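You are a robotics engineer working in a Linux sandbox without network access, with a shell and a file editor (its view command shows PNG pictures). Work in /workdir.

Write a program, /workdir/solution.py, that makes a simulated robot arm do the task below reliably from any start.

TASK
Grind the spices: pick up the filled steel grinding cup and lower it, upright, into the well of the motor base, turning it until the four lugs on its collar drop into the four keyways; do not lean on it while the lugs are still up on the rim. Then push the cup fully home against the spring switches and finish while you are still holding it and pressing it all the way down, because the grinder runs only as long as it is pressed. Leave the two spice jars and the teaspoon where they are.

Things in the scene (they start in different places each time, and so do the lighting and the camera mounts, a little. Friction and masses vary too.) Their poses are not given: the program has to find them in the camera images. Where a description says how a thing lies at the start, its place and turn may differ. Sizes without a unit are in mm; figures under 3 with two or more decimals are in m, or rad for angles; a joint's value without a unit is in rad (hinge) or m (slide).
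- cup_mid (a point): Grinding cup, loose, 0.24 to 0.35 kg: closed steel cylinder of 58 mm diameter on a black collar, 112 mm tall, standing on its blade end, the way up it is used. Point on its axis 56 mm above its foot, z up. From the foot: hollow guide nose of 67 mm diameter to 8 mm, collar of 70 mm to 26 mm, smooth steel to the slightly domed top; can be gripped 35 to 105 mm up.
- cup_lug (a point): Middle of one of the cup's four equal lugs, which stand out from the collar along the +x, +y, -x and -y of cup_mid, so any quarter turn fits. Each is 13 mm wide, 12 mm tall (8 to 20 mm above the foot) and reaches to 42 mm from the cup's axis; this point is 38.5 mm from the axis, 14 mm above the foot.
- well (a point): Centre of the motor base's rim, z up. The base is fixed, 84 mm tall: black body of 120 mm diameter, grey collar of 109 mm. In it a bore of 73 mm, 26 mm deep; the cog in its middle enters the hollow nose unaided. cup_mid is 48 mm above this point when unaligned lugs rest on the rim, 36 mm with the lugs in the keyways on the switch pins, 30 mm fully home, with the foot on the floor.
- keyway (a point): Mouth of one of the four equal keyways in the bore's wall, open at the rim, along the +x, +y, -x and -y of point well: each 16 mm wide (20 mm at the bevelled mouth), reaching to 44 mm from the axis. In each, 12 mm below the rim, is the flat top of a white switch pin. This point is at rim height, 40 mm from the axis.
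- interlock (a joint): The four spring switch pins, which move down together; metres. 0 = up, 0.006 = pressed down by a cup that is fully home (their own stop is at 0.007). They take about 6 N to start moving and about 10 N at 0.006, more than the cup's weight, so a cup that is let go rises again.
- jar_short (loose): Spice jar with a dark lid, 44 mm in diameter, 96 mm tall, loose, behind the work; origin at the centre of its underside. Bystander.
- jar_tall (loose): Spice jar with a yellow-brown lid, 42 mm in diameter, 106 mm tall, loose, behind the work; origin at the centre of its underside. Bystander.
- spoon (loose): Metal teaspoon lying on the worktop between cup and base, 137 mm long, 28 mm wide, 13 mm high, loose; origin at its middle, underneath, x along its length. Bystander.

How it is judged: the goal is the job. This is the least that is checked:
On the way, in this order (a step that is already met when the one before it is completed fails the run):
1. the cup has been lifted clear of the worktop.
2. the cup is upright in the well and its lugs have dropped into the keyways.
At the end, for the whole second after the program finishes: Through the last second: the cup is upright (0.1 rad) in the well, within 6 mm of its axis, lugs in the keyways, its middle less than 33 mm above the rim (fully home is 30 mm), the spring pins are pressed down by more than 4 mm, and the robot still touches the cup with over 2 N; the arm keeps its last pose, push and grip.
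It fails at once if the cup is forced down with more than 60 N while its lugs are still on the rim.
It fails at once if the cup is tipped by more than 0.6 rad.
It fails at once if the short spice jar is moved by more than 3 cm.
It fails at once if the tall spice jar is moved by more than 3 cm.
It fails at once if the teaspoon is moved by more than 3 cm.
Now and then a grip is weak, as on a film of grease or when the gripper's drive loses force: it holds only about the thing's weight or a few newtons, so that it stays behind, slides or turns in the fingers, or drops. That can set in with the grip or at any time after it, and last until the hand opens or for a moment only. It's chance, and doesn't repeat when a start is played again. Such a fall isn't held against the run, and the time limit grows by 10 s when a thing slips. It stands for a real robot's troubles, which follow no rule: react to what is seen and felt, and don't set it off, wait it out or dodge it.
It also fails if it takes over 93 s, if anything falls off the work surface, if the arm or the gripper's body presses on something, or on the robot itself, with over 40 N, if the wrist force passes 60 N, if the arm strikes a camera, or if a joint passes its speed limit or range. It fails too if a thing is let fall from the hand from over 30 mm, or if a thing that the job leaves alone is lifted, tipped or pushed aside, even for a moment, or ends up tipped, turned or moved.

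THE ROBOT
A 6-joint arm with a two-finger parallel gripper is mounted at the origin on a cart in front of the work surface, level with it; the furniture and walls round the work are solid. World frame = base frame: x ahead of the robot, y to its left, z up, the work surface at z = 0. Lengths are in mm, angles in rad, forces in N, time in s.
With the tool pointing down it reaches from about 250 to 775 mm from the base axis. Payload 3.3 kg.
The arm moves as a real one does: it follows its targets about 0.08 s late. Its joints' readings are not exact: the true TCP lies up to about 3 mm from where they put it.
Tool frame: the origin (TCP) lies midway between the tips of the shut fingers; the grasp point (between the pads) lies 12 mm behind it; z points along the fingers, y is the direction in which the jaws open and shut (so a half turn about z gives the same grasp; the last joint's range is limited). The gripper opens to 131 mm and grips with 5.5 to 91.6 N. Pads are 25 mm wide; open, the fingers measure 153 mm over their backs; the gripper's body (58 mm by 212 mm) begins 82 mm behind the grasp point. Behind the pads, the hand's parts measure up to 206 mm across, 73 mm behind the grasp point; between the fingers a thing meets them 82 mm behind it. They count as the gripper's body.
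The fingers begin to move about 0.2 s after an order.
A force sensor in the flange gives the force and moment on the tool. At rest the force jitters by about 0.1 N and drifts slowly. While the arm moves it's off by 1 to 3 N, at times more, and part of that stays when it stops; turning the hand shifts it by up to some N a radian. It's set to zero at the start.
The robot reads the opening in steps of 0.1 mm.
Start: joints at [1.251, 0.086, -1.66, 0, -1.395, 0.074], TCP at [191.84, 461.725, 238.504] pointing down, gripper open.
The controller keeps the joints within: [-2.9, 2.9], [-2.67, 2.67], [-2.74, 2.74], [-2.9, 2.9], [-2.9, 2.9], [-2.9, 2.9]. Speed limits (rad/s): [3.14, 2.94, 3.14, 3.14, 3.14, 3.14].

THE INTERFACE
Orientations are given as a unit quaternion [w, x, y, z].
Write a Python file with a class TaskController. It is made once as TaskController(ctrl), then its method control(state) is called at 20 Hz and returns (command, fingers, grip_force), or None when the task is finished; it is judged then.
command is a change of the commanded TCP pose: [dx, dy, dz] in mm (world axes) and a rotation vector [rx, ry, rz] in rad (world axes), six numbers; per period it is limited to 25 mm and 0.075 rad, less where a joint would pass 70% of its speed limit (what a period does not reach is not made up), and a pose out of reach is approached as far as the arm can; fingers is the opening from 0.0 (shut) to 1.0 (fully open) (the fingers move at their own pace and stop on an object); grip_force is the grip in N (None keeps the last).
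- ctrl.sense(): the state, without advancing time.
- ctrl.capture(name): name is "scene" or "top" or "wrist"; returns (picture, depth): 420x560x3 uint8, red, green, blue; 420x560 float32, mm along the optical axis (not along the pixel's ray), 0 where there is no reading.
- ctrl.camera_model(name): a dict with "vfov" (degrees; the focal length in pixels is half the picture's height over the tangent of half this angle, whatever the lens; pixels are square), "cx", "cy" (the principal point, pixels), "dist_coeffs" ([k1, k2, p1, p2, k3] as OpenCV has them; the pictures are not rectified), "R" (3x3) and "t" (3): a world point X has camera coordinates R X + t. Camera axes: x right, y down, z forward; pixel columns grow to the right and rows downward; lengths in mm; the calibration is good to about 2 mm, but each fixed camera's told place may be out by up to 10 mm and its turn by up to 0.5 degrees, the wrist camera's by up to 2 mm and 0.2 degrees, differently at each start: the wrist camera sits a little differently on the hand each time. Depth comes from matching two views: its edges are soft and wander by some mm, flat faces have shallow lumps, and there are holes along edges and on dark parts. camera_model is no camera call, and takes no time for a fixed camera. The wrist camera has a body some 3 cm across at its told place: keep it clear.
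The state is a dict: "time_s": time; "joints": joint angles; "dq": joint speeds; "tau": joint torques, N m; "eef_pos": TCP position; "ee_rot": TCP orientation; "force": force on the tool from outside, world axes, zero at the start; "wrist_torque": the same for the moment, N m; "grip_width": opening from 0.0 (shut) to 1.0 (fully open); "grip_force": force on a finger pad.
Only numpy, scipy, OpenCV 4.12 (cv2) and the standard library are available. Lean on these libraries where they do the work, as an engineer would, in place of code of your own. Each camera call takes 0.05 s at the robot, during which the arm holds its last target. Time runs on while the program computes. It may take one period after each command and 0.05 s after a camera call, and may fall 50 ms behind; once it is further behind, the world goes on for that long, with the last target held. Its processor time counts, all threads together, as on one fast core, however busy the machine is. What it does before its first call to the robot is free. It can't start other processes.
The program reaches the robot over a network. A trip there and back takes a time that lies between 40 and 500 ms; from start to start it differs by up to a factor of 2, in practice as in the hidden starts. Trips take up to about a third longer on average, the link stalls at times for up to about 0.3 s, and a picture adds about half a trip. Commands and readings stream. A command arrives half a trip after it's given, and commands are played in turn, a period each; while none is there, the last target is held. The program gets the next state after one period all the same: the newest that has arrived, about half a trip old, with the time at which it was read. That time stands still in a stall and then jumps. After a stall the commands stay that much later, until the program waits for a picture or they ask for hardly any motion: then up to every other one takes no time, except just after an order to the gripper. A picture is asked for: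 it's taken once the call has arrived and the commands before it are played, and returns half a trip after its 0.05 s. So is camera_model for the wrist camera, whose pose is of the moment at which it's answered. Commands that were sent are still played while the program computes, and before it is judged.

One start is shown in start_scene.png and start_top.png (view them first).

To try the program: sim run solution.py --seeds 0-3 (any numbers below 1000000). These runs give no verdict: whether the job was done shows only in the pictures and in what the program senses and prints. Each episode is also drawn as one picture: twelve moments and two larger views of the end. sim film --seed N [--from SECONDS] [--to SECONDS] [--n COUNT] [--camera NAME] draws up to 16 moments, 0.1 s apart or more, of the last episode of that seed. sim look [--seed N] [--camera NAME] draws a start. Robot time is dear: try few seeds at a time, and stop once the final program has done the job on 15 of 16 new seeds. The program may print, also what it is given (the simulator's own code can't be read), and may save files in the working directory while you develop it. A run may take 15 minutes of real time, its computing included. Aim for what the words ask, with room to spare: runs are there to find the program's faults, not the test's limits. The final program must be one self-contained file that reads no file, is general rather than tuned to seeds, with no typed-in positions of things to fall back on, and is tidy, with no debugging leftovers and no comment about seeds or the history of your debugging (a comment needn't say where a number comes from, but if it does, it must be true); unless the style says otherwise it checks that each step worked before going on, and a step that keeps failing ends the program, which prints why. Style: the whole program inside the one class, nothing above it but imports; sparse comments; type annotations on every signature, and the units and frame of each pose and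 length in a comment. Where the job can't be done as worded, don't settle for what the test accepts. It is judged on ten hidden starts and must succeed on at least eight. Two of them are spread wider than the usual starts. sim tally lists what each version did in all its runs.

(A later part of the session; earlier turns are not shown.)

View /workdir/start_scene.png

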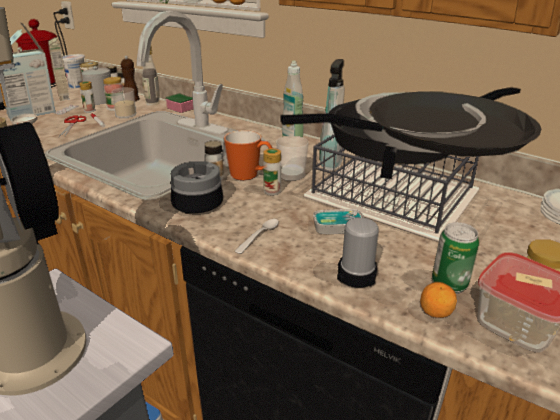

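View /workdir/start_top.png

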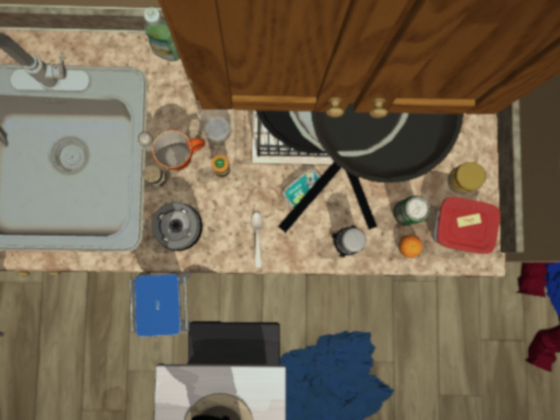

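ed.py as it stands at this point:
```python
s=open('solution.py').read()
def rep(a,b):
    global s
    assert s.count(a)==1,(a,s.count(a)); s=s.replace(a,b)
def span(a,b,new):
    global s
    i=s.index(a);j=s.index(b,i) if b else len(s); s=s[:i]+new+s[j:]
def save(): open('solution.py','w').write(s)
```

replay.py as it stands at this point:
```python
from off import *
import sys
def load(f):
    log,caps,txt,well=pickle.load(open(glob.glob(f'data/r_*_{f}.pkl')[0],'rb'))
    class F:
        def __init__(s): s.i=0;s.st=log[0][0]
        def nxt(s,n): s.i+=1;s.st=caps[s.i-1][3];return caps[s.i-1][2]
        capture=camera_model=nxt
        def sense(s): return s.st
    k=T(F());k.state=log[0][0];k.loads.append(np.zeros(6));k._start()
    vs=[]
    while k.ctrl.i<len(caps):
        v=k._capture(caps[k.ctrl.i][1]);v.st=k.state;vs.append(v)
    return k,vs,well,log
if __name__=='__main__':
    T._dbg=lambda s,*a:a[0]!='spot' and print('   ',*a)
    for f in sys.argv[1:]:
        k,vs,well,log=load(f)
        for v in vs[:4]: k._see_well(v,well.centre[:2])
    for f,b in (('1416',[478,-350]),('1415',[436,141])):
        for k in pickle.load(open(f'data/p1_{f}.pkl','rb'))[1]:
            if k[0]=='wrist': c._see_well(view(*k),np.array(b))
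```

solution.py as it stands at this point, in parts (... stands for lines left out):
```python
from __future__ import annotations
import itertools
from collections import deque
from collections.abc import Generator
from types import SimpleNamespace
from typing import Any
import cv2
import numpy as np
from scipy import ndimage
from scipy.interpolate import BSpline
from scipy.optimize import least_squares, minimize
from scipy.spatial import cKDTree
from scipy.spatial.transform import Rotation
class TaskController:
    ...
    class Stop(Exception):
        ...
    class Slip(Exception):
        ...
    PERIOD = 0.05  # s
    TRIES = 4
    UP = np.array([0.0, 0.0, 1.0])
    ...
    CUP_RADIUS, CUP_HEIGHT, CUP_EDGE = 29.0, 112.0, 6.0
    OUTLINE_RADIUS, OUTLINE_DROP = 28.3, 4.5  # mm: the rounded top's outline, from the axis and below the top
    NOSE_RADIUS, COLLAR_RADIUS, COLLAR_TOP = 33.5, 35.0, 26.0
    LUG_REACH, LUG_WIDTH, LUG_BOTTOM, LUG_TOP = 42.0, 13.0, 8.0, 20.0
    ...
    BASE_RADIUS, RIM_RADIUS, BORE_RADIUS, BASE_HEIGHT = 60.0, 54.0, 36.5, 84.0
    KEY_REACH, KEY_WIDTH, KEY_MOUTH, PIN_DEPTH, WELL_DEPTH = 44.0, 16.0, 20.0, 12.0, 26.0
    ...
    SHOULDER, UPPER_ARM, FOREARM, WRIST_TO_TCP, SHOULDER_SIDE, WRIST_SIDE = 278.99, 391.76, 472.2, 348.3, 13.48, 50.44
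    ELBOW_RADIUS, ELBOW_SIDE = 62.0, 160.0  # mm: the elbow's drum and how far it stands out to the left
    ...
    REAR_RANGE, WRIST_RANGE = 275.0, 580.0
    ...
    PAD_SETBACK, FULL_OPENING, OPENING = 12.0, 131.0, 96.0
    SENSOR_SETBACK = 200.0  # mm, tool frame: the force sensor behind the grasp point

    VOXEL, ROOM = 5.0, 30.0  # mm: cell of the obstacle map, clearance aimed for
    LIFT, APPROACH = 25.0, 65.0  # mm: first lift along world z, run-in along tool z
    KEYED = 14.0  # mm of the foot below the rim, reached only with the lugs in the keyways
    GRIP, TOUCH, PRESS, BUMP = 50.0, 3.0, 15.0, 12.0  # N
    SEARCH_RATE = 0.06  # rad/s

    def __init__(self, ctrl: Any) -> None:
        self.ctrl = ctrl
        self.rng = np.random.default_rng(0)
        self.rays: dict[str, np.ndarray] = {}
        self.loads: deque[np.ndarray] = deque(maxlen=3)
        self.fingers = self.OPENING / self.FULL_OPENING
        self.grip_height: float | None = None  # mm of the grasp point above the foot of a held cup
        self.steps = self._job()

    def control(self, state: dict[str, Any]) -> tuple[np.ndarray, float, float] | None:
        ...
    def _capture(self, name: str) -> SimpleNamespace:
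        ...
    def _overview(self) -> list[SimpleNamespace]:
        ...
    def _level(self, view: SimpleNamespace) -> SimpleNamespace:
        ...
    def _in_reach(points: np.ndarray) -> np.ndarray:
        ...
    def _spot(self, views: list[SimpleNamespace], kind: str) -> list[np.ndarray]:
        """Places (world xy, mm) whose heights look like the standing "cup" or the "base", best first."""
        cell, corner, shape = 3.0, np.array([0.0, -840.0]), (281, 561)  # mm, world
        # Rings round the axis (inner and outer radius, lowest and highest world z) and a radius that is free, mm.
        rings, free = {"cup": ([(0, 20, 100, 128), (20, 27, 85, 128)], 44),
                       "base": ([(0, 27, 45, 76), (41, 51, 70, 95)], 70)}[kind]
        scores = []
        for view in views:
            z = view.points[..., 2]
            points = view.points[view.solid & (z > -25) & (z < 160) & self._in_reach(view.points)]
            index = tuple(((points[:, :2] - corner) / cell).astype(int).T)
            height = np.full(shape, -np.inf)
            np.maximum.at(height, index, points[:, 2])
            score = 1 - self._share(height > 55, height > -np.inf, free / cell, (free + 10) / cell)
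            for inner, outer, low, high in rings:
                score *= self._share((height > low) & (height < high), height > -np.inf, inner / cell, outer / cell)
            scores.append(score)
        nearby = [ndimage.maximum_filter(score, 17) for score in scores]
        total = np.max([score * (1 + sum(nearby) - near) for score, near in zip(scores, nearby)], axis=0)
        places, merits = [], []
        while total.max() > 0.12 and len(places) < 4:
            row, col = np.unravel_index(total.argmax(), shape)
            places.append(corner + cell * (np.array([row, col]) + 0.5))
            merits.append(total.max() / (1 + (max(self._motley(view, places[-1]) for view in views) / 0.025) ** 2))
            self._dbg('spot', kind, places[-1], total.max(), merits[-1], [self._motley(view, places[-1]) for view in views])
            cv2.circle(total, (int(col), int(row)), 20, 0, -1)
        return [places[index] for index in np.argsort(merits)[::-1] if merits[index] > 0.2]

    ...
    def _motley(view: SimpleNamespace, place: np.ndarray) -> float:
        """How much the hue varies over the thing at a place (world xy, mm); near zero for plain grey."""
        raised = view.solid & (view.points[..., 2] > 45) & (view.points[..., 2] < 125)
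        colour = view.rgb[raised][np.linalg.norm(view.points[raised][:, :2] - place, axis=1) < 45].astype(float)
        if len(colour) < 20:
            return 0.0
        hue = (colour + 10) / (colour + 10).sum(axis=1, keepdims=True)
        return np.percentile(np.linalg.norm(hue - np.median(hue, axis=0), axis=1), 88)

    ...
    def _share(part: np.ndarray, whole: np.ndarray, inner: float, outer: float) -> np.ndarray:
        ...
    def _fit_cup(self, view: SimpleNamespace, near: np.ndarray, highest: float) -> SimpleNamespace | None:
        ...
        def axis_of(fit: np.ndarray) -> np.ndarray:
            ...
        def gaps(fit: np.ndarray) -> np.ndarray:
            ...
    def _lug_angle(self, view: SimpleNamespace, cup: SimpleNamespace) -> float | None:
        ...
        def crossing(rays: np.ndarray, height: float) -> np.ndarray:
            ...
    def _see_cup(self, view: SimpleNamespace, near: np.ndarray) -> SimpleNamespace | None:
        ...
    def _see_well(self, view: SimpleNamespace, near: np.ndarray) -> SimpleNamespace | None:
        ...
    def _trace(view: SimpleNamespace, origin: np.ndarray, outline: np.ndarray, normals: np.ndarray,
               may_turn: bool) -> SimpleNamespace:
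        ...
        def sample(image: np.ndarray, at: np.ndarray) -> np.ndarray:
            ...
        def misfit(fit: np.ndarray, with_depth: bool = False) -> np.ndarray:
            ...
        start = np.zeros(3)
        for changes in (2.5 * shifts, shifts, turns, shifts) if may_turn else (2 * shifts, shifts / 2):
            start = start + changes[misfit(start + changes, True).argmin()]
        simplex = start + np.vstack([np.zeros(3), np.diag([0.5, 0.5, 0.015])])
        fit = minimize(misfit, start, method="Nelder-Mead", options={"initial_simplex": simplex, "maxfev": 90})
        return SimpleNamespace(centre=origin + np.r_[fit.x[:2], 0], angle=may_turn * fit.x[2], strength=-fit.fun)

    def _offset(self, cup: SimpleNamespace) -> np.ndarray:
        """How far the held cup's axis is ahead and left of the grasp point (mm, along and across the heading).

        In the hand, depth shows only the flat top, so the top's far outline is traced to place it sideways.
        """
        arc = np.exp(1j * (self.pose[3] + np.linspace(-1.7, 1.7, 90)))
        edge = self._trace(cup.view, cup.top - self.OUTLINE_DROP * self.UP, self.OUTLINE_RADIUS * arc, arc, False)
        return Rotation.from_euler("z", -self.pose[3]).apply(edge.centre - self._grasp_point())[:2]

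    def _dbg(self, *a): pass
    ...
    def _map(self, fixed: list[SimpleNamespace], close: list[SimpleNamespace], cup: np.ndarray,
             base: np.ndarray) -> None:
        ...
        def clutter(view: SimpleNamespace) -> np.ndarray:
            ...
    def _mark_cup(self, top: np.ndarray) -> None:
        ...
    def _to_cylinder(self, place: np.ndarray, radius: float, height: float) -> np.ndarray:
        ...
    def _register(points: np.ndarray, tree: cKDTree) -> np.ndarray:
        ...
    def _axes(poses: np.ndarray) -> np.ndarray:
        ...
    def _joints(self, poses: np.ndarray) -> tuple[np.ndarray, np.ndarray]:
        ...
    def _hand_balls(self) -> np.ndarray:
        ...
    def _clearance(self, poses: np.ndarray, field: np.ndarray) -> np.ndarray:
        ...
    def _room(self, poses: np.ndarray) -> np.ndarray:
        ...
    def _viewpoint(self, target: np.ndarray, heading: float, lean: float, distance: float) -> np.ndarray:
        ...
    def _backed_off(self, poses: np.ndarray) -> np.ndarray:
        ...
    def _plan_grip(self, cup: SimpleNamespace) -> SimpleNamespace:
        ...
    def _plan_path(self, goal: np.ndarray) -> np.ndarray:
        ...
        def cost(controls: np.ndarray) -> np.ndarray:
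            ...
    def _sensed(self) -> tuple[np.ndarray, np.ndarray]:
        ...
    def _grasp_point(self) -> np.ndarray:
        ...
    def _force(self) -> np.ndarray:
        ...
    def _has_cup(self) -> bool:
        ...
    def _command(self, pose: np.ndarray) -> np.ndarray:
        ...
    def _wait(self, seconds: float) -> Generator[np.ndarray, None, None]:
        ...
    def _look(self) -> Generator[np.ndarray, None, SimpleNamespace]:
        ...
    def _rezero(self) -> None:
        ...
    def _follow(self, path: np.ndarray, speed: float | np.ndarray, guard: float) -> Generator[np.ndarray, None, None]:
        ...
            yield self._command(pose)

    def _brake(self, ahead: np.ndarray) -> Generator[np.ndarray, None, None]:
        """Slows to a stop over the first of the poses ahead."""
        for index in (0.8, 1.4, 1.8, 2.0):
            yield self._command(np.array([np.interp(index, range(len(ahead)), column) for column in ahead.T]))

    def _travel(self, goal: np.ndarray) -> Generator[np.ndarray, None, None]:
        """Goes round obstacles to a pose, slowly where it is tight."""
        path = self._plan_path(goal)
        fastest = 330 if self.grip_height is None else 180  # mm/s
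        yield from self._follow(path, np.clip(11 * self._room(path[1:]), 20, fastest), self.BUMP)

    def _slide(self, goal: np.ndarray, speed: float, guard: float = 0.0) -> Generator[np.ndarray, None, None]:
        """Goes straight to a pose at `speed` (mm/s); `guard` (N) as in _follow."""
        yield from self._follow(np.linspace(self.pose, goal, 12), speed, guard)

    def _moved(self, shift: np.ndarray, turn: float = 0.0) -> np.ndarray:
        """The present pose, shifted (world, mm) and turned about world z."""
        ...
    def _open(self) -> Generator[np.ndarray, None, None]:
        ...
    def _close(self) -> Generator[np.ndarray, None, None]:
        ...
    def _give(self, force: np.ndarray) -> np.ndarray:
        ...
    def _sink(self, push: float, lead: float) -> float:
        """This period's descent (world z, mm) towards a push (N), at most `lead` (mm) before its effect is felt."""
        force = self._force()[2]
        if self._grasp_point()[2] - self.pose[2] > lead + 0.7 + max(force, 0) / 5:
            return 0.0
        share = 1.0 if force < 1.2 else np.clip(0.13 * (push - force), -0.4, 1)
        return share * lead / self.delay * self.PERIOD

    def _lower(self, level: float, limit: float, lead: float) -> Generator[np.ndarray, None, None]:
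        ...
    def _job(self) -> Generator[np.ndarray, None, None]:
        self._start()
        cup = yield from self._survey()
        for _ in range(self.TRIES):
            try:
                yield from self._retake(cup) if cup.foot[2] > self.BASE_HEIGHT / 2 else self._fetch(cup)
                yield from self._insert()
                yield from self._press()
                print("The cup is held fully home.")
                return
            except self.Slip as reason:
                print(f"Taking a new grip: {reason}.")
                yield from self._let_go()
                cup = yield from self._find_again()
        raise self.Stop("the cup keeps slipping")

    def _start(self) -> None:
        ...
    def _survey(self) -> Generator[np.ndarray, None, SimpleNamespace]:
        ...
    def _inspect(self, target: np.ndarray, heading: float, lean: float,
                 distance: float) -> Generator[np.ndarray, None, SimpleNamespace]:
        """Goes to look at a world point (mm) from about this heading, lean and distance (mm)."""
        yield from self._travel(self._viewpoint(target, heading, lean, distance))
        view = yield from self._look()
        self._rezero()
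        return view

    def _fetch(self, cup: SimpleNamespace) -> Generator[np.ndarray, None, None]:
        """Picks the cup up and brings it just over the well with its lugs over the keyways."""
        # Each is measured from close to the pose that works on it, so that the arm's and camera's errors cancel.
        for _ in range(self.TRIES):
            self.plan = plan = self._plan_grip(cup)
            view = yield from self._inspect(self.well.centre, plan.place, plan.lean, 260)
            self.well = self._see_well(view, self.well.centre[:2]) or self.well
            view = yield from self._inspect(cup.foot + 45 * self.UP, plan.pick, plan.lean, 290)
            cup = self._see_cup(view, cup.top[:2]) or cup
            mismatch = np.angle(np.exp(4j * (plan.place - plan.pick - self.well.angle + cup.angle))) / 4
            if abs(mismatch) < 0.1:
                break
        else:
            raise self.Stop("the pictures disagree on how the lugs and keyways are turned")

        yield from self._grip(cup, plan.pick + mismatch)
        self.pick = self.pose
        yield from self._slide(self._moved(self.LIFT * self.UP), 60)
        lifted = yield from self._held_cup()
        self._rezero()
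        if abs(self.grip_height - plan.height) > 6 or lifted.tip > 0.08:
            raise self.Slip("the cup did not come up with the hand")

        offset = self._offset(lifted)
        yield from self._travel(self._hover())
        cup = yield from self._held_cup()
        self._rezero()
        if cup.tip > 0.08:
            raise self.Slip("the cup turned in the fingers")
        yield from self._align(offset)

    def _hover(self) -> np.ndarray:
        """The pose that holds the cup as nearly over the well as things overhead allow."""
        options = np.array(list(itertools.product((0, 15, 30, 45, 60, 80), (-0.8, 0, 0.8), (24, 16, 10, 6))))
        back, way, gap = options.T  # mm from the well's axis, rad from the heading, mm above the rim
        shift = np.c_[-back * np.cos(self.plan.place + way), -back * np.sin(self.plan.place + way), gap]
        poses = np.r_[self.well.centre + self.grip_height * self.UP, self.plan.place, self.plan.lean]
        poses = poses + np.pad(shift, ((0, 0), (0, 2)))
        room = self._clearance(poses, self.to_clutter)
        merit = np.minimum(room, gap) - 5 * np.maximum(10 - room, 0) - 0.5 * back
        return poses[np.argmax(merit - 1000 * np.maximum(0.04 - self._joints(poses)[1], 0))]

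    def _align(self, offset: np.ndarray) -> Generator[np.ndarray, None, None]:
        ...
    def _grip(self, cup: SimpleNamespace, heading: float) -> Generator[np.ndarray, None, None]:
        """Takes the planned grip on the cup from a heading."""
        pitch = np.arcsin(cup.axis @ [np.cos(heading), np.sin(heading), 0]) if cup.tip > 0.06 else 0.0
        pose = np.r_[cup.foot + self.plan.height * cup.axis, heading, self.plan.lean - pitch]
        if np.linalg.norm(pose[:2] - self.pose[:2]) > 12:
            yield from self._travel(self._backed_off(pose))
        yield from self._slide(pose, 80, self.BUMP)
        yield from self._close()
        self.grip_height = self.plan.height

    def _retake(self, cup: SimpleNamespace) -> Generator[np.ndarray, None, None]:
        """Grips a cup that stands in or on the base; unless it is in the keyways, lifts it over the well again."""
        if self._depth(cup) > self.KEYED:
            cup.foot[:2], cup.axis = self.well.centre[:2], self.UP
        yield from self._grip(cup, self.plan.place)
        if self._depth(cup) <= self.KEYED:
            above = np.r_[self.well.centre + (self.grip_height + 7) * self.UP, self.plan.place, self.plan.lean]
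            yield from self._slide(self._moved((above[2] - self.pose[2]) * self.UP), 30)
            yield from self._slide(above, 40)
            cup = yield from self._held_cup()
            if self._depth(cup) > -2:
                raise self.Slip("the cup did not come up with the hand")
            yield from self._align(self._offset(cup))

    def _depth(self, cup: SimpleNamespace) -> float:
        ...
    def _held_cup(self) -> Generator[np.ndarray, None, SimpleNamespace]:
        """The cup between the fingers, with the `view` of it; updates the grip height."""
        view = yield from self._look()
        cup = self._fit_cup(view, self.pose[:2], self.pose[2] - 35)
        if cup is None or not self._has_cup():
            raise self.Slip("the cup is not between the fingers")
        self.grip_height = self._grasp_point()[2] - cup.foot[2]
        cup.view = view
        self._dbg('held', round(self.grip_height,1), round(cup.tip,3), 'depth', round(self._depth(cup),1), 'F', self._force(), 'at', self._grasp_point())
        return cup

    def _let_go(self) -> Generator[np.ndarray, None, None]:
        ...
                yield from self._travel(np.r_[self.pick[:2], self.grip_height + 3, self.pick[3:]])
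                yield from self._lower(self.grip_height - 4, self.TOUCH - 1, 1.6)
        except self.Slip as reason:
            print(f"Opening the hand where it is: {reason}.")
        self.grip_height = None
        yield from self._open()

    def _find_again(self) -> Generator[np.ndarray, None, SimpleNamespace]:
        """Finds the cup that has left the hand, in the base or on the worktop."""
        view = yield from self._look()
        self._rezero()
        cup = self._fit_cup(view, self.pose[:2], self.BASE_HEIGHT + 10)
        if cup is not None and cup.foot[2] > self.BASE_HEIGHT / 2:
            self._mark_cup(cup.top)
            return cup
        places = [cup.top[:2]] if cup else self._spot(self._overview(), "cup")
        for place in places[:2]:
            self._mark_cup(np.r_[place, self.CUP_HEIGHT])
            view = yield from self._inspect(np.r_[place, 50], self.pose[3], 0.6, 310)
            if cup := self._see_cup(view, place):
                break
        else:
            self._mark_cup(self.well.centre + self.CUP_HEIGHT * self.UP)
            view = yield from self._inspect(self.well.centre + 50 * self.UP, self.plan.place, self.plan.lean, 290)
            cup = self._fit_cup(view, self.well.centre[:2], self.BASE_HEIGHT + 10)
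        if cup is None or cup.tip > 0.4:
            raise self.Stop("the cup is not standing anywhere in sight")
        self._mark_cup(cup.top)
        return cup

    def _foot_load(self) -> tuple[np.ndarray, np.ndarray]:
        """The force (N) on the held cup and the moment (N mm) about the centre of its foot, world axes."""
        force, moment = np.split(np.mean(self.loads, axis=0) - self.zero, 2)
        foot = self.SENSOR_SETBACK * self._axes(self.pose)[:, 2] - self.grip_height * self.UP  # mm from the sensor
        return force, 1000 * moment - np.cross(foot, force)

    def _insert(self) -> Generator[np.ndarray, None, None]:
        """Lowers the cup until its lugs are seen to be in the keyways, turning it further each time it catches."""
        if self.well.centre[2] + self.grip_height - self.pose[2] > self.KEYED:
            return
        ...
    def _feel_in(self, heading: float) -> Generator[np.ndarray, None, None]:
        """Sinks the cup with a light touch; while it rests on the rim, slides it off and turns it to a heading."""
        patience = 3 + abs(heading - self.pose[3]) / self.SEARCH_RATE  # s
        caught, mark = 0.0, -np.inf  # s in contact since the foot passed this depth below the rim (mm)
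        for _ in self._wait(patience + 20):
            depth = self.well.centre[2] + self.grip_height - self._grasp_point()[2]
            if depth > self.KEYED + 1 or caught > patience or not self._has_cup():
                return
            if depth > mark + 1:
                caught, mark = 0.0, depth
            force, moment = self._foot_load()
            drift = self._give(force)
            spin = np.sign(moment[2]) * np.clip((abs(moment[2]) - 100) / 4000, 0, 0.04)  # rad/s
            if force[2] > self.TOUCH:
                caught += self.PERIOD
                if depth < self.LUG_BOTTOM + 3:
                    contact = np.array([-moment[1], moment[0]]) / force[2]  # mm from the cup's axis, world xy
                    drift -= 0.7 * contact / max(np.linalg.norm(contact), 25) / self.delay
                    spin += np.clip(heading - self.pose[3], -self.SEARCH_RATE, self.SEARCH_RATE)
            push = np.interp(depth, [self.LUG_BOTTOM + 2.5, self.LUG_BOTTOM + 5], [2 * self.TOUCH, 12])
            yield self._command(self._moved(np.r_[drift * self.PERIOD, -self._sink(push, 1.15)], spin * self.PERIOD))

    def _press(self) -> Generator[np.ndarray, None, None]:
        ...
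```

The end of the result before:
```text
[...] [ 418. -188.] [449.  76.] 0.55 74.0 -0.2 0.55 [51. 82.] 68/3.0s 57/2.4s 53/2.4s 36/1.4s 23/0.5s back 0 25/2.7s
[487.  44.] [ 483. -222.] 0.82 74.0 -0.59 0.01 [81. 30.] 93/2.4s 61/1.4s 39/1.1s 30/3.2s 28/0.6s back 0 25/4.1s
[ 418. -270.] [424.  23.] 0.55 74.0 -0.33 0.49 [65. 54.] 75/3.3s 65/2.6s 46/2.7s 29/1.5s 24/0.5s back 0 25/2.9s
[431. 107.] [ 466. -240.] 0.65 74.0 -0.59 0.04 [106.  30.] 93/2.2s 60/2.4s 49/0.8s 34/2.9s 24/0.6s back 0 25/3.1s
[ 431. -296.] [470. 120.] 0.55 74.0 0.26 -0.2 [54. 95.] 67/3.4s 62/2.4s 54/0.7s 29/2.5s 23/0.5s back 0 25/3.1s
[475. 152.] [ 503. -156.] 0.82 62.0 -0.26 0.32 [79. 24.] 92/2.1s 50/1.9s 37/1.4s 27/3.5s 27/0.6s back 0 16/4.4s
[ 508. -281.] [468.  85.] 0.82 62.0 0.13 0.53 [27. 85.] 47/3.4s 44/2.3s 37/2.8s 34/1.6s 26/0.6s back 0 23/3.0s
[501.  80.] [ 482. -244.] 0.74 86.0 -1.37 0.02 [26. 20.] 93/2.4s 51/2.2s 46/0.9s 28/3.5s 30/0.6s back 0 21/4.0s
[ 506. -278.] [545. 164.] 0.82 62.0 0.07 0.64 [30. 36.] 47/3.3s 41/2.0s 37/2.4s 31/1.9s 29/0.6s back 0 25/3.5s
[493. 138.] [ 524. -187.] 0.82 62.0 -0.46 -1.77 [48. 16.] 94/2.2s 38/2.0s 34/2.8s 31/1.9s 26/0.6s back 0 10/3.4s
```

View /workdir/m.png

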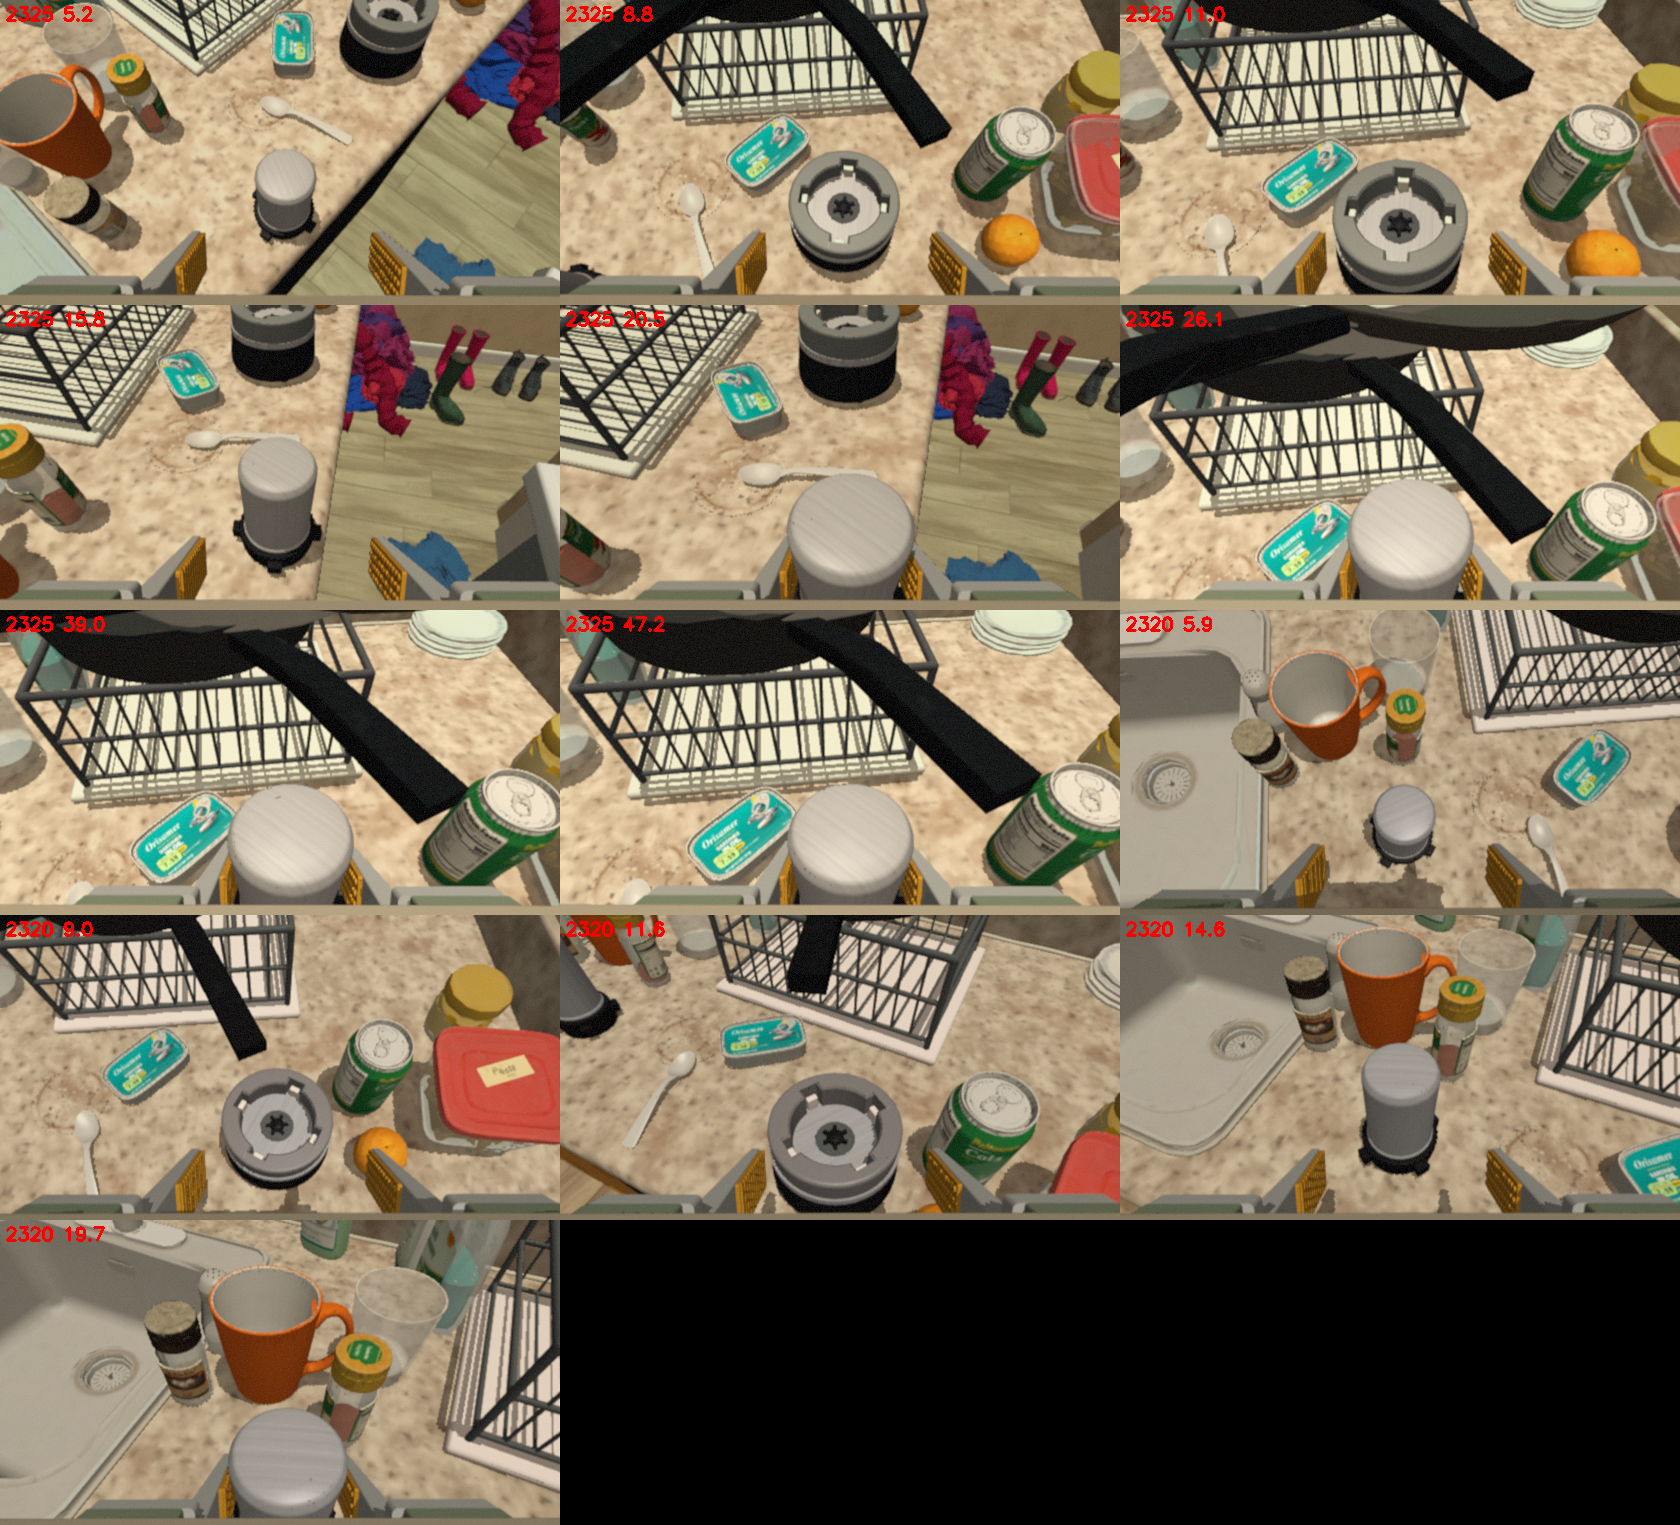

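```bash
cd /workdir; python3 - <<'E'
from ed import *
span("    def _offset(","    def _dbg",'''    def _cup_at_hand(self, view: SimpleNamespace, highest: float) -> SimpleNamespace | None:
        """The cup at the fingers, as in _fit_cup, with its top's `offset` ahead and left of the grasp point (mm).

        From here depth shows only the flat top, so the top's far outline is traced to place it sideways.
        """
        cup = self._fit_cup(view, self.pose[:2], highest)
        if cup is None:
            return None
        arc = np.exp(1j * (self.pose[3] + np.linspace(-1.8, 1.8, 90)))
        edge = self._trace(view, cup.top - self.OUTLINE_DROP * self.UP, self.OUTLINE_RADIUS * arc, arc, False)
        cup.top[:2] = edge.centre[:2]
        cup.axis = cup.axis if cup.tip > self.UPRIGHT else self.UP
        cup.foot = cup.top - self.CUP_HEIGHT * cup.axis
        cup.offset = Rotation.from_euler("z", -self.pose[3]).apply(cup.top - self._grasp_point())[:2]
        return cup

''')
rep("self._fit_cup(view, self.pose[:2], self.pose[2] - 35)","self._cup_at_hand(view, self.pose[2] - 35)")
rep("        cup.view = view\n","")
rep("The cup between the fingers, with the `view` of it; updates the grip height.","Looks at the cup between the fingers and updates the grip height.")
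rep("self._dbg('held', ","self._dbg('held', cup.offset, ")
rep("self._offset(cup)","cup.offset")
rep("    SEARCH_RATE","    UPRIGHT = 0.07  # rad of tip that still counts as upright\n    SEARCH_RATE")
rep("if cup.tip > 0.06 else","if cup.tip > self.UPRIGHT else")
span("    def _fetch(","    def _hover",'''    def _pick_up(self, cup: SimpleNamespace) -> Generator[np.ndarray, None, SimpleNamespace]:
        """Lifts the cup off the worktop, gripped so that its lugs will meet the keyways."""
        # Each is measured from close to the pose that works on it, so that the arm's and camera's errors cancel.
        for _ in range(self.TRIES):
            self.plan = plan = self._plan_grip(cup)
            if abs(plan.place - self.well_heading) > 0.25:
                view = yield from self._inspect(self.well.centre, plan.place, plan.lean, 260)
                self.well, self.well_heading = self._see_well(view, self.well.centre[:2]) or self.well, plan.place
            view = yield from self._inspect(cup.foot + 45 * self.UP, plan.pick, plan.lean, 290)
            cup = self._see_cup(view, cup.top[:2]) or cup
            mismatch = np.angle(np.exp(4j * (plan.place - plan.pick - self.well.angle + cup.angle))) / 4
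            if abs(mismatch) < 0.1:
                break
        else:
            raise self.Stop("the pictures disagree on how the lugs and keyways are turned")

        yield from self._grip(cup, plan.pick + mismatch)
        self.pick = self.pose
        yield from self._slide(self._moved(self.LIFT * self.UP), 60)
        cup = yield from self._held_cup()
        self._rezero()
        if abs(self.grip_height - plan.height) > 6 or cup.tip > self.UPRIGHT:
            raise self.Slip("the cup did not come up with the hand")
        return cup

    def _carry(self, cup: SimpleNamespace) -> Generator[np.ndarray, None, None]:
        """Brings the cup just over the well, checking how it hangs before it crosses the base and again above it."""
        offsets = [cup.offset]
        for short, speed in ((self.BASE_RADIUS + self.LUG_REACH + 15, 180), (0, 110)):  # mm from the well, mm/s
            path = self._plan_path(self._hover())
            path = path[np.minimum.accumulate(np.linalg.norm(path[:, :2] - self.well.centre[:2], axis=1)) >= short]
            if len(path) < 2:
                continue
            yield from self._drive(path, speed)
            cup = yield from self._held_cup()
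            self._rezero()
            if cup.tip > self.UPRIGHT or self.grip_height > self.CUP_HEIGHT - 8:
                raise self.Slip("the cup moved in the fingers")
            offsets.append(cup.offset)
        yield from self._align(np.median(offsets, axis=0))

''')
rep("""                yield from self._retake(cup) if cup.foot[2] > self.BASE_HEIGHT / 2 else self._fetch(cup)
""","""                if cup.foot[2] > self.BASE_HEIGHT / 2:
                    yield from self._retake(cup)
                else:
                    cup = yield from self._pick_up(cup)
                    yield from self._carry(cup)
""")
rep("        self.steps =","        self.well_heading = np.inf  # rad: the heading from which the well was last measured up close\n        self.steps =")
span("    def _travel(","    def _slide",'''    def _drive(self, path: np.ndarray, speed: float) -> Generator[np.ndarray, None, None]:
        """Moves through poses at up to `speed` (mm/s), slowly where it is tight."""
        yield from self._follow(path, np.clip(11 * self._room(path[1:]), 20, speed), self.BUMP)

    def _travel(self, goal: np.ndarray) -> Generator[np.ndarray, None, None]:
        """Goes round obstacles to a pose."""
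        yield from self._drive(self._plan_path(goal), 330 if self.grip_height is None else 180)

''')
span("    def _find_again(","    def _foot_load",'''    def _find_again(self) -> Generator[np.ndarray, None, SimpleNamespace]:
        """Finds the cup that has left the hand: at the fingers, elsewhere on the worktop, or on the base."""
        view = yield from self._look()
        self._rezero()
        cup = self._cup_at_hand(view, self.BASE_HEIGHT + 10)
        if cup is not None and cup.foot[2] < self.BASE_HEIGHT / 2:
            cup = yield from self._confirm([cup.top[:2]])
        if cup is None:
            cup = yield from self._confirm(self._spot(self._overview(), "cup")[:1])
        if cup is None:
            self._mark_cup(self.well.centre + self.CUP_HEIGHT * self.UP)
            view = yield from self._inspect(self.well.centre + 50 * self.UP, self.plan.place, self.plan.lean, 290)
            cup = self._fit_cup(view, self.well.centre[:2], self.BASE_HEIGHT + 10)
        if cup is None or cup.tip > 0.4:
            raise self.Stop("the cup is not standing anywhere in sight")
        self._mark_cup(cup.top)
        return cup

    def _confirm(self, places: list[np.ndarray]) -> Generator[np.ndarray, None, SimpleNamespace | None]:
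        """Goes to see whether the cup stands on the worktop at one of these places (world xy, mm)."""
        for place in places:
            self._mark_cup(np.r_[place, self.CUP_HEIGHT])
            view = yield from self._inspect(np.r_[place, 50], self.pose[3], 0.6, 310)
            if cup := self._see_cup(view, place):
                return cup
        return None

''')
rep("""            merits.append(total.max() / (1 + (max(self._motley(view, places[-1]) for view in views) / 0.025) ** 2))
""","""            motley = np.mean([np.sqrt(self._motley(view, places[-1])) for view in views]) ** 2
            merits.append(total.max() / (1 + (motley / 0.025) ** 2))
""")
rep("- place, axis=1) < 45].astype","- place, axis=1) < 39].astype")
rep("            return 0.0\n        hue","            return 0.03\n        hue")
rep("merits[index] > 0.2]","merits[index] > 0.15]")
save()
E
cat > o4.py <<'E'
from replay import *
T._dbg=lambda s,*a:a[0]=='spot' and a[4]>.15 and print('   ',a[1],a[2],round(a[4],2),end='')
for f in sorted(glob.glob('data/r_*')):
    k,vs,well,log=load(f.split('_')[-1][:-4]);k._spot(k.fixed,'cup');k._spot(k.fixed,'base');print()
E
python3 o4.py
cat > faults.py <<'E'


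_Dev=TaskController
class TaskController(_Dev):
    loose=False; done=False
    def control(s,st):
        r=super().control(st)
        if s.fingers>0: s.loose=False
        return (r[0],61/131,r[2]) if r is not None and s.loose else r
    def trip(s,name):
        if FAULT==name and not s.done: s.loose=s.done=True; s._dbg('FAULT',name)
    def _close(s):
        yield from super()._close(); s.trip('behind')
        if s.loose: yield from s._wait(.5)
    def _press(s):
        s.trip('press'); yield from super()._press()
    def _has_cup(s):
        return super()._has_cup() and not (FAULT=='drop' and s.loose and s.state['grip_width']>60/131)
    def _carry(s,cup):
        s.trip('drop')
        if FAULT in('angle','rim'): s.plan.place+=0.2
        yield from super()._carry(cup)
    def _insert(s):
        s.trip('rim'); yield from super()._insert()
E
for f in behind:5 press:6 drop:7 angle:8 rim:11; do (cat solution.py devtail.py faults.py; echo "FAULT='${f%:*}'") > f_${f%:*}.py; sim run f_${f%:*}.py --seeds ${f#*:}; done
```

```text
    cup [ 535.5 -463.5] 0.21    cup [475.5  49.5] 1.71    base [ 448.5 -277.5] 1.78    base [748.5  13.5] 0.21
    cup [ 535.5 -469.5] 0.16    cup [ 517.5 -268.5] 1.87    base [439.5  70.5] 1.18    base [763.5  25.5] 0.36
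    cup [ 526.5 -445.5] 0.18    cup [ 451.5 -313.5] 1.92    base [451.5  91.5] 1.1    base [763.5  25.5] 0.28
    cup [ 523.5 -454.5] 0.17    cup [562.5  34.5] 1.74    base [ 430.5 -265.5] 1.55    base [748.5  34.5] 0.2
    cup [ 535.5 -469.5] 0.16    cup [ 517.5 -268.5] 1.87    base [439.5  70.5] 1.18    base [763.5  25.5] 0.36
    cup [ 535.5 -463.5] 0.22    cup [475.5  49.5] 1.76    base [ 445.5 -277.5] 1.77    base [757.5  10.5] 0.28
    cup [ 529.5 -454.5] 0.16    cup [562.5  34.5] 1.72    base [ 427.5 -268.5] 1.56    base [754.5  31.5] 0.22
    cup [ 526.5 -457.5] 0.21    cup [469.5  76.5] 1.47    base [ 451.5 -256.5] 1.58    base [745.5  19.5] 0.26
    cup [ 529.5 -454.5] 0.16    cup [ 526.5 -250.5] 1.93    base [439.5  70.5] 1.24    base [745.5  46.5] 0.35
    cup [ 532.5 -460.5] 0.18    cup [ 481.5 -115.5] 1.7    base [445.5 148.5] 1.48    base [748.5  34.5] 0.33
    cup [ 529.5 -454.5] 0.26    cup [532.5  46.5] 1.72    base [ 484.5 -352.5] 1.55    base [754.5  34.5] 0.22
    cup [ 517.5 -454.5] 0.18    cup [598.5  22.5] 1.76    base [ 445.5 -265.5] 1.69    base [745.5  52.5] 0.48
    cup [ 523.5 -457.5] 0.21    cup [418.5  16.5] 1.78    base [ 493.5 -274.5] 1.56    base [754.5  40.5] 0.37
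    cup [ 523.5 -445.5] 0.15    cup [ 526.5 -298.5] 1.42    base [544.5  37.5] 1.28    base [592.5  76.5] 0.26    base [754.5  22.5] 0.18
seed 5: ran (71.88 s, 1.73 s of it while the program computed)
  peaks (forces smoothed over 0.04 s; joint_speed as a share of its limit): {'wrist_N': 21.53, 'joint_speed': 0.47}
  printed:
    [10.2] well [432.979  69.458  82.194] -20.017031255475555 0.7258151337007536
    [10.2] plan namespace(merit=-6.273347449165201, lean=0.65, height=74.0, pick=0.06544984694978735, place=0.501484908464573, rooms=(45.71068, 87.46428))
    [14.5] well [435.835  76.955  83.37 ] -19.71309275873651 0.7535570963531869
    [20.4] FAULT behind
    [22.9] held [-0.738  0.09 ] 99.0 0.016 depth 84.5 F [ 0.005  0.273 -0.862] at [ 441.132 -164.402   97.896]
    Taking a new grip: the cup did not come up with the hand.
    [24.1] held [-0.785  0.03 ] 99.0 0.014 depth 84.5 F [ 0.068 -0.189 -0.082] at [ 441.135 -164.401   97.904]
    [28.4] plan namespace(merit=-5.807483806476611, lean=0.55, height=74.0, pick=0.0, place=0.45006643526641565, rooms=(30.9017, 96.58989))
    [35.3] held [-2.289 -0.378] 74.6 0.016 depth 59.4 F [ 0.055  0.168 -3.261] at [ 442.436 -164.761   98.579]
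    [38.2] held [-2.31  -0.465] 74.7 0.02 depth -48.7 F [-0.003 -0.265  0.182] at [439.016 -41.243 206.783]
    [41.1] held [-2.301 -0.625] 74.7 0.015 depth -24.0 F [-0.403 -0.609  0.39 ] at [435.878  76.856 182.078]
    [41.1] offset [-2.301 -0.465]
    [42.6] insert [437.705  78.375 161.047   0.45    0.55 ]
    [58.5] held [-2.262 -0.445] 74.7 0.02 depth 15.9 F [ 0.876 -6.556  5.64 ] at [436.683  77.871 142.125]
    [69.1] held [-2.215 -0.372] 74.6 0.018 depth 27.4 F [-9.884 -0.657 21.885] at [437.122  75.468 130.602]
    The cup is held fully home.
    [70.1] after1s [-9.989 -0.611 21.941]
    /workdir/data/r_19891_2447.pkl delay 0.67
seed 5 drawn, picture: /workdir/pics/film_24_5.png
1 run
seed 6: ran (70.33 s, 1.52 s of it while the program computed)
  peaks (forces smoothed over 0.04 s; joint_speed as a share of its limit): {'wrist_N': 25.04, 'joint_speed': 0.45}
  printed:
    [9.5] well [ 440.522 -272.362   83.996] -12.942261174957373 0.7560008529122039
    [9.5] plan namespace(merit=-23.66551421311543, lean=0.55, height=86.0, pick=0.5890486225480862, place=-0.07316876060653214, rooms=(19.403702, 32.0))
    [11.7] well [ 440.041 -272.476   83.656] -13.345924830315267 0.7709246613845552
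    [20.7] held [-1.93  -0.467] 84.6 0.02 depth 58.1 F [ 0.318 -0.111 -2.253] at [602.64   17.8   110.164]
    [24.9] held [-1.88  -0.252] 84.4 0.003 depth -46.1 F [ 0.41  -1.205 -0.298] at [ 414.958 -156.762  214.158]
    [28.0] held [-1.991 -0.433] 84.5 0.017 depth -23.7 F [ 0.069 -0.584  0.479] at [ 439.975 -272.49   191.838]
    [28.0] offset [-1.93  -0.433]
    [29.5] insert [ 441.998 -272.185  171.168   -0.073    0.55 ]
    [42.9] held [-1.841 -0.163] 84.5 0.021 depth 15.9 F [-0.585 -0.817  0.318] at [ 441.997 -272.168  152.216]
    [42.9] FAULT press
    [54.1] held [-2.087  0.293] 75.9 0.019 depth 20.5 F [0.238 0.392 2.366] at [ 441.938 -272.262  139.09 ]
    Taking a new grip: the cup does not stay fully home.
    [55.4] held [-2.018  0.31 ] 76.0 0.016 depth 20.5 F [0.145 0.34  2.429] at [ 441.937 -272.248  139.101]
    [67.4] held [-0.233 -0.112] 86.9 0.015 depth 26.5 F [-9.15   5.04  22.706] at [ 440.936 -272.905  144.025]
    The cup is held fully home.
    [68.4] after1s [-9.086  5.3   22.705]
    /workdir/data/r_19945_2468.pkl delay 0.73
seed 6 drawn, picture: /workdir/pics/film_25_6.png
1 run
seed 7: ran (35.18 s, 1.91 s of it while the program computed)
  peaks (forces smoothed over 0.04 s; joint_speed as a share of its limit): {'wrist_N': 3.38, 'joint_speed': 0.46}
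  printed:
    [10.1] well [547.394  50.873  82.458] -26.43742694112062 0.7489973119167619
    [10.1] plan namespace(merit=-6.784536715519867, lean=0.65, height=74.0, pick=0.19634954084936207, place=-0.5181433465678235, rooms=(33.91165, 47.207973))
    [12.5] well [546.997  50.533  81.291] -24.86672691110854 0.7572263999897539
    [21.6] held [-0.781  0.71 ] 79.2 0.013 depth 60.5 F [-0.239 -0.141 -2.561] at [ 470.52  -326.26   100.054]
    [21.6] FAULT drop
    Taking a new grip: the cup fell out of the fingers.
    Opening the hand where it is: the cup is not between the fingers.
    Stopped: the cup is not standing anywhere in sight.
    /workdir/data/r_19985_2489.pkl delay 0.62
seed 7 drawn, picture: /workdir/pics/film_26_7.png
1 run
seed 8: ran (81.37 s, 1.26 s of it while the program computed)
  peaks (forces smoothed over 0.04 s; joint_speed as a share of its limit): {'wrist_N': 20.66, 'joint_speed': 0.47}
  printed:
    [9.1] well [ 431.726 -218.715   81.766] 24.939941032845 0.7105770383959082
    [9.1] plan namespace(merit=-4.894268337157066, lean=0.55, height=74.0, pick=0.4581489286485115, place=-0.12758459749179069, rooms=(98.74209, 41.231056))
    [11.1] well [ 431.226 -220.647   82.347] 27.22519327357658 0.7422162585094013
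    [18.7] held [-2.966  1.008] 75.1 0.008 depth 60.6 F [ 0.348  0.3   -2.661] at [478.189 104.803  96.876]
    [21.9] held [-2.952  0.891] 75.0 0.014 depth -30.2 F [-0.486  1.099  0.106] at [ 424.565 -103.471  187.596]
    [24.6] held [-2.941  0.942] 75.1 0.007 depth -23.8 F [0.238 0.148 0.385] at [ 431.325 -220.328  181.221]
    [24.6] offset [-2.952  0.942]
    [26.0] insert [ 434.238 -221.373  160.46     0.072    0.55 ]
    [37.0] held [-2.786  1.002] 75.1 0.013 depth 7.9 F [ 1.283  3.902 12.536] at [ 434.682 -221.768  149.472]
    [47.4] held [-5.438  1.139] 75.1 0.006 depth 7.5 F [ 4.473 -1.96  12.932] at [ 434.5   -221.575  149.874]
    [57.0] held [-2.642  0.981] 75.2 0.018 depth 8.5 F [-1.573  2.388  9.183] at [ 435.092 -222.576  149.012]
    [66.8] held [-2.741  0.885] 75.1 0.009 depth 7.6 F [-3.73   6.06   6.845] at [ 435.048 -222.521  149.855]
    [79.3] held [-2.693  0.939] 75.1 0.015 depth 8.2 F [-2.784  6.45   5.893] at [ 435.006 -223.161  149.253]
    Stopped: the lugs do not drop into the keyways.
    /workdir/data/r_20057_2515.pkl delay 0.64
seed 8 drawn, picture: /workdir/pics/film_27_8.png
1 run
seed 11: stopped at 93.01 s: out of time (93.01 s, 1.37 s of it while the program computed)
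  peaks (forces smoothed over 0.04 s; joint_speed as a share of its limit): {'wrist_N': 16.39, 'joint_speed': 0.48}
  printed:
    [9.9] well [ 423.984 -260.19    82.666] -43.9588568714673 0.6991695250699408
    [9.9] plan namespace(merit=-5.222916342163122, lean=0.55, height=74.0, pick=0.5235987755982988, place=-0.1650881958819943, rooms=(78.89867, 40.620193))
    [12.2] well [ 422.245 -260.208   80.966] -43.38410371561406 0.7004527296275579
    [20.3] held [-2.603 -1.024] 73.9 0.011 depth 58.5 F [ 0.28   0.055 -3.008] at [464.642  76.536  96.398]
    [23.7] held [-2.859 -1.143] 73.9 0.013 depth -19.2 F [-0.643  0.913 -0.03 ] at [ 417.017 -142.937  174.037]
    [26.9] held [-3.091 -1.18 ] 73.9 0.009 depth -23.5 F [-0.483  0.08   0.24 ] at [ 421.959 -260.33   178.332]
    [26.9] offset [-2.859 -1.143]
    [27.7] FAULT rim
    [28.4] insert [ 425.063 -258.966  157.874    0.035    0.55 ]
    [52.6] held [-3.098 -1.397] 65.5 0.013 depth 7.7 F [-0.034 -0.075  2.122] at [ 425.323 -258.946  138.751]
    [61.9] held [-3.315 -1.507] 57.1 0.018 depth 7.7 F [0.42  0.11  2.665] at [ 425.314 -259.012  130.392]
    [71.1] held [-3.183 -1.525] 48.8 0.01 depth 7.7 F [ 0.381 -0.357  2.607] at [ 425.309 -258.995  122.083]
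    [86.4] held [-3.15  -1.438] 43.5 0.02 depth 7.8 F [ 0.394 -0.437 11.414] at [ 425.333 -259.018  116.67 ]
seed 11 drawn, picture: /workdir/pics/film_28_11.png
1 run
```

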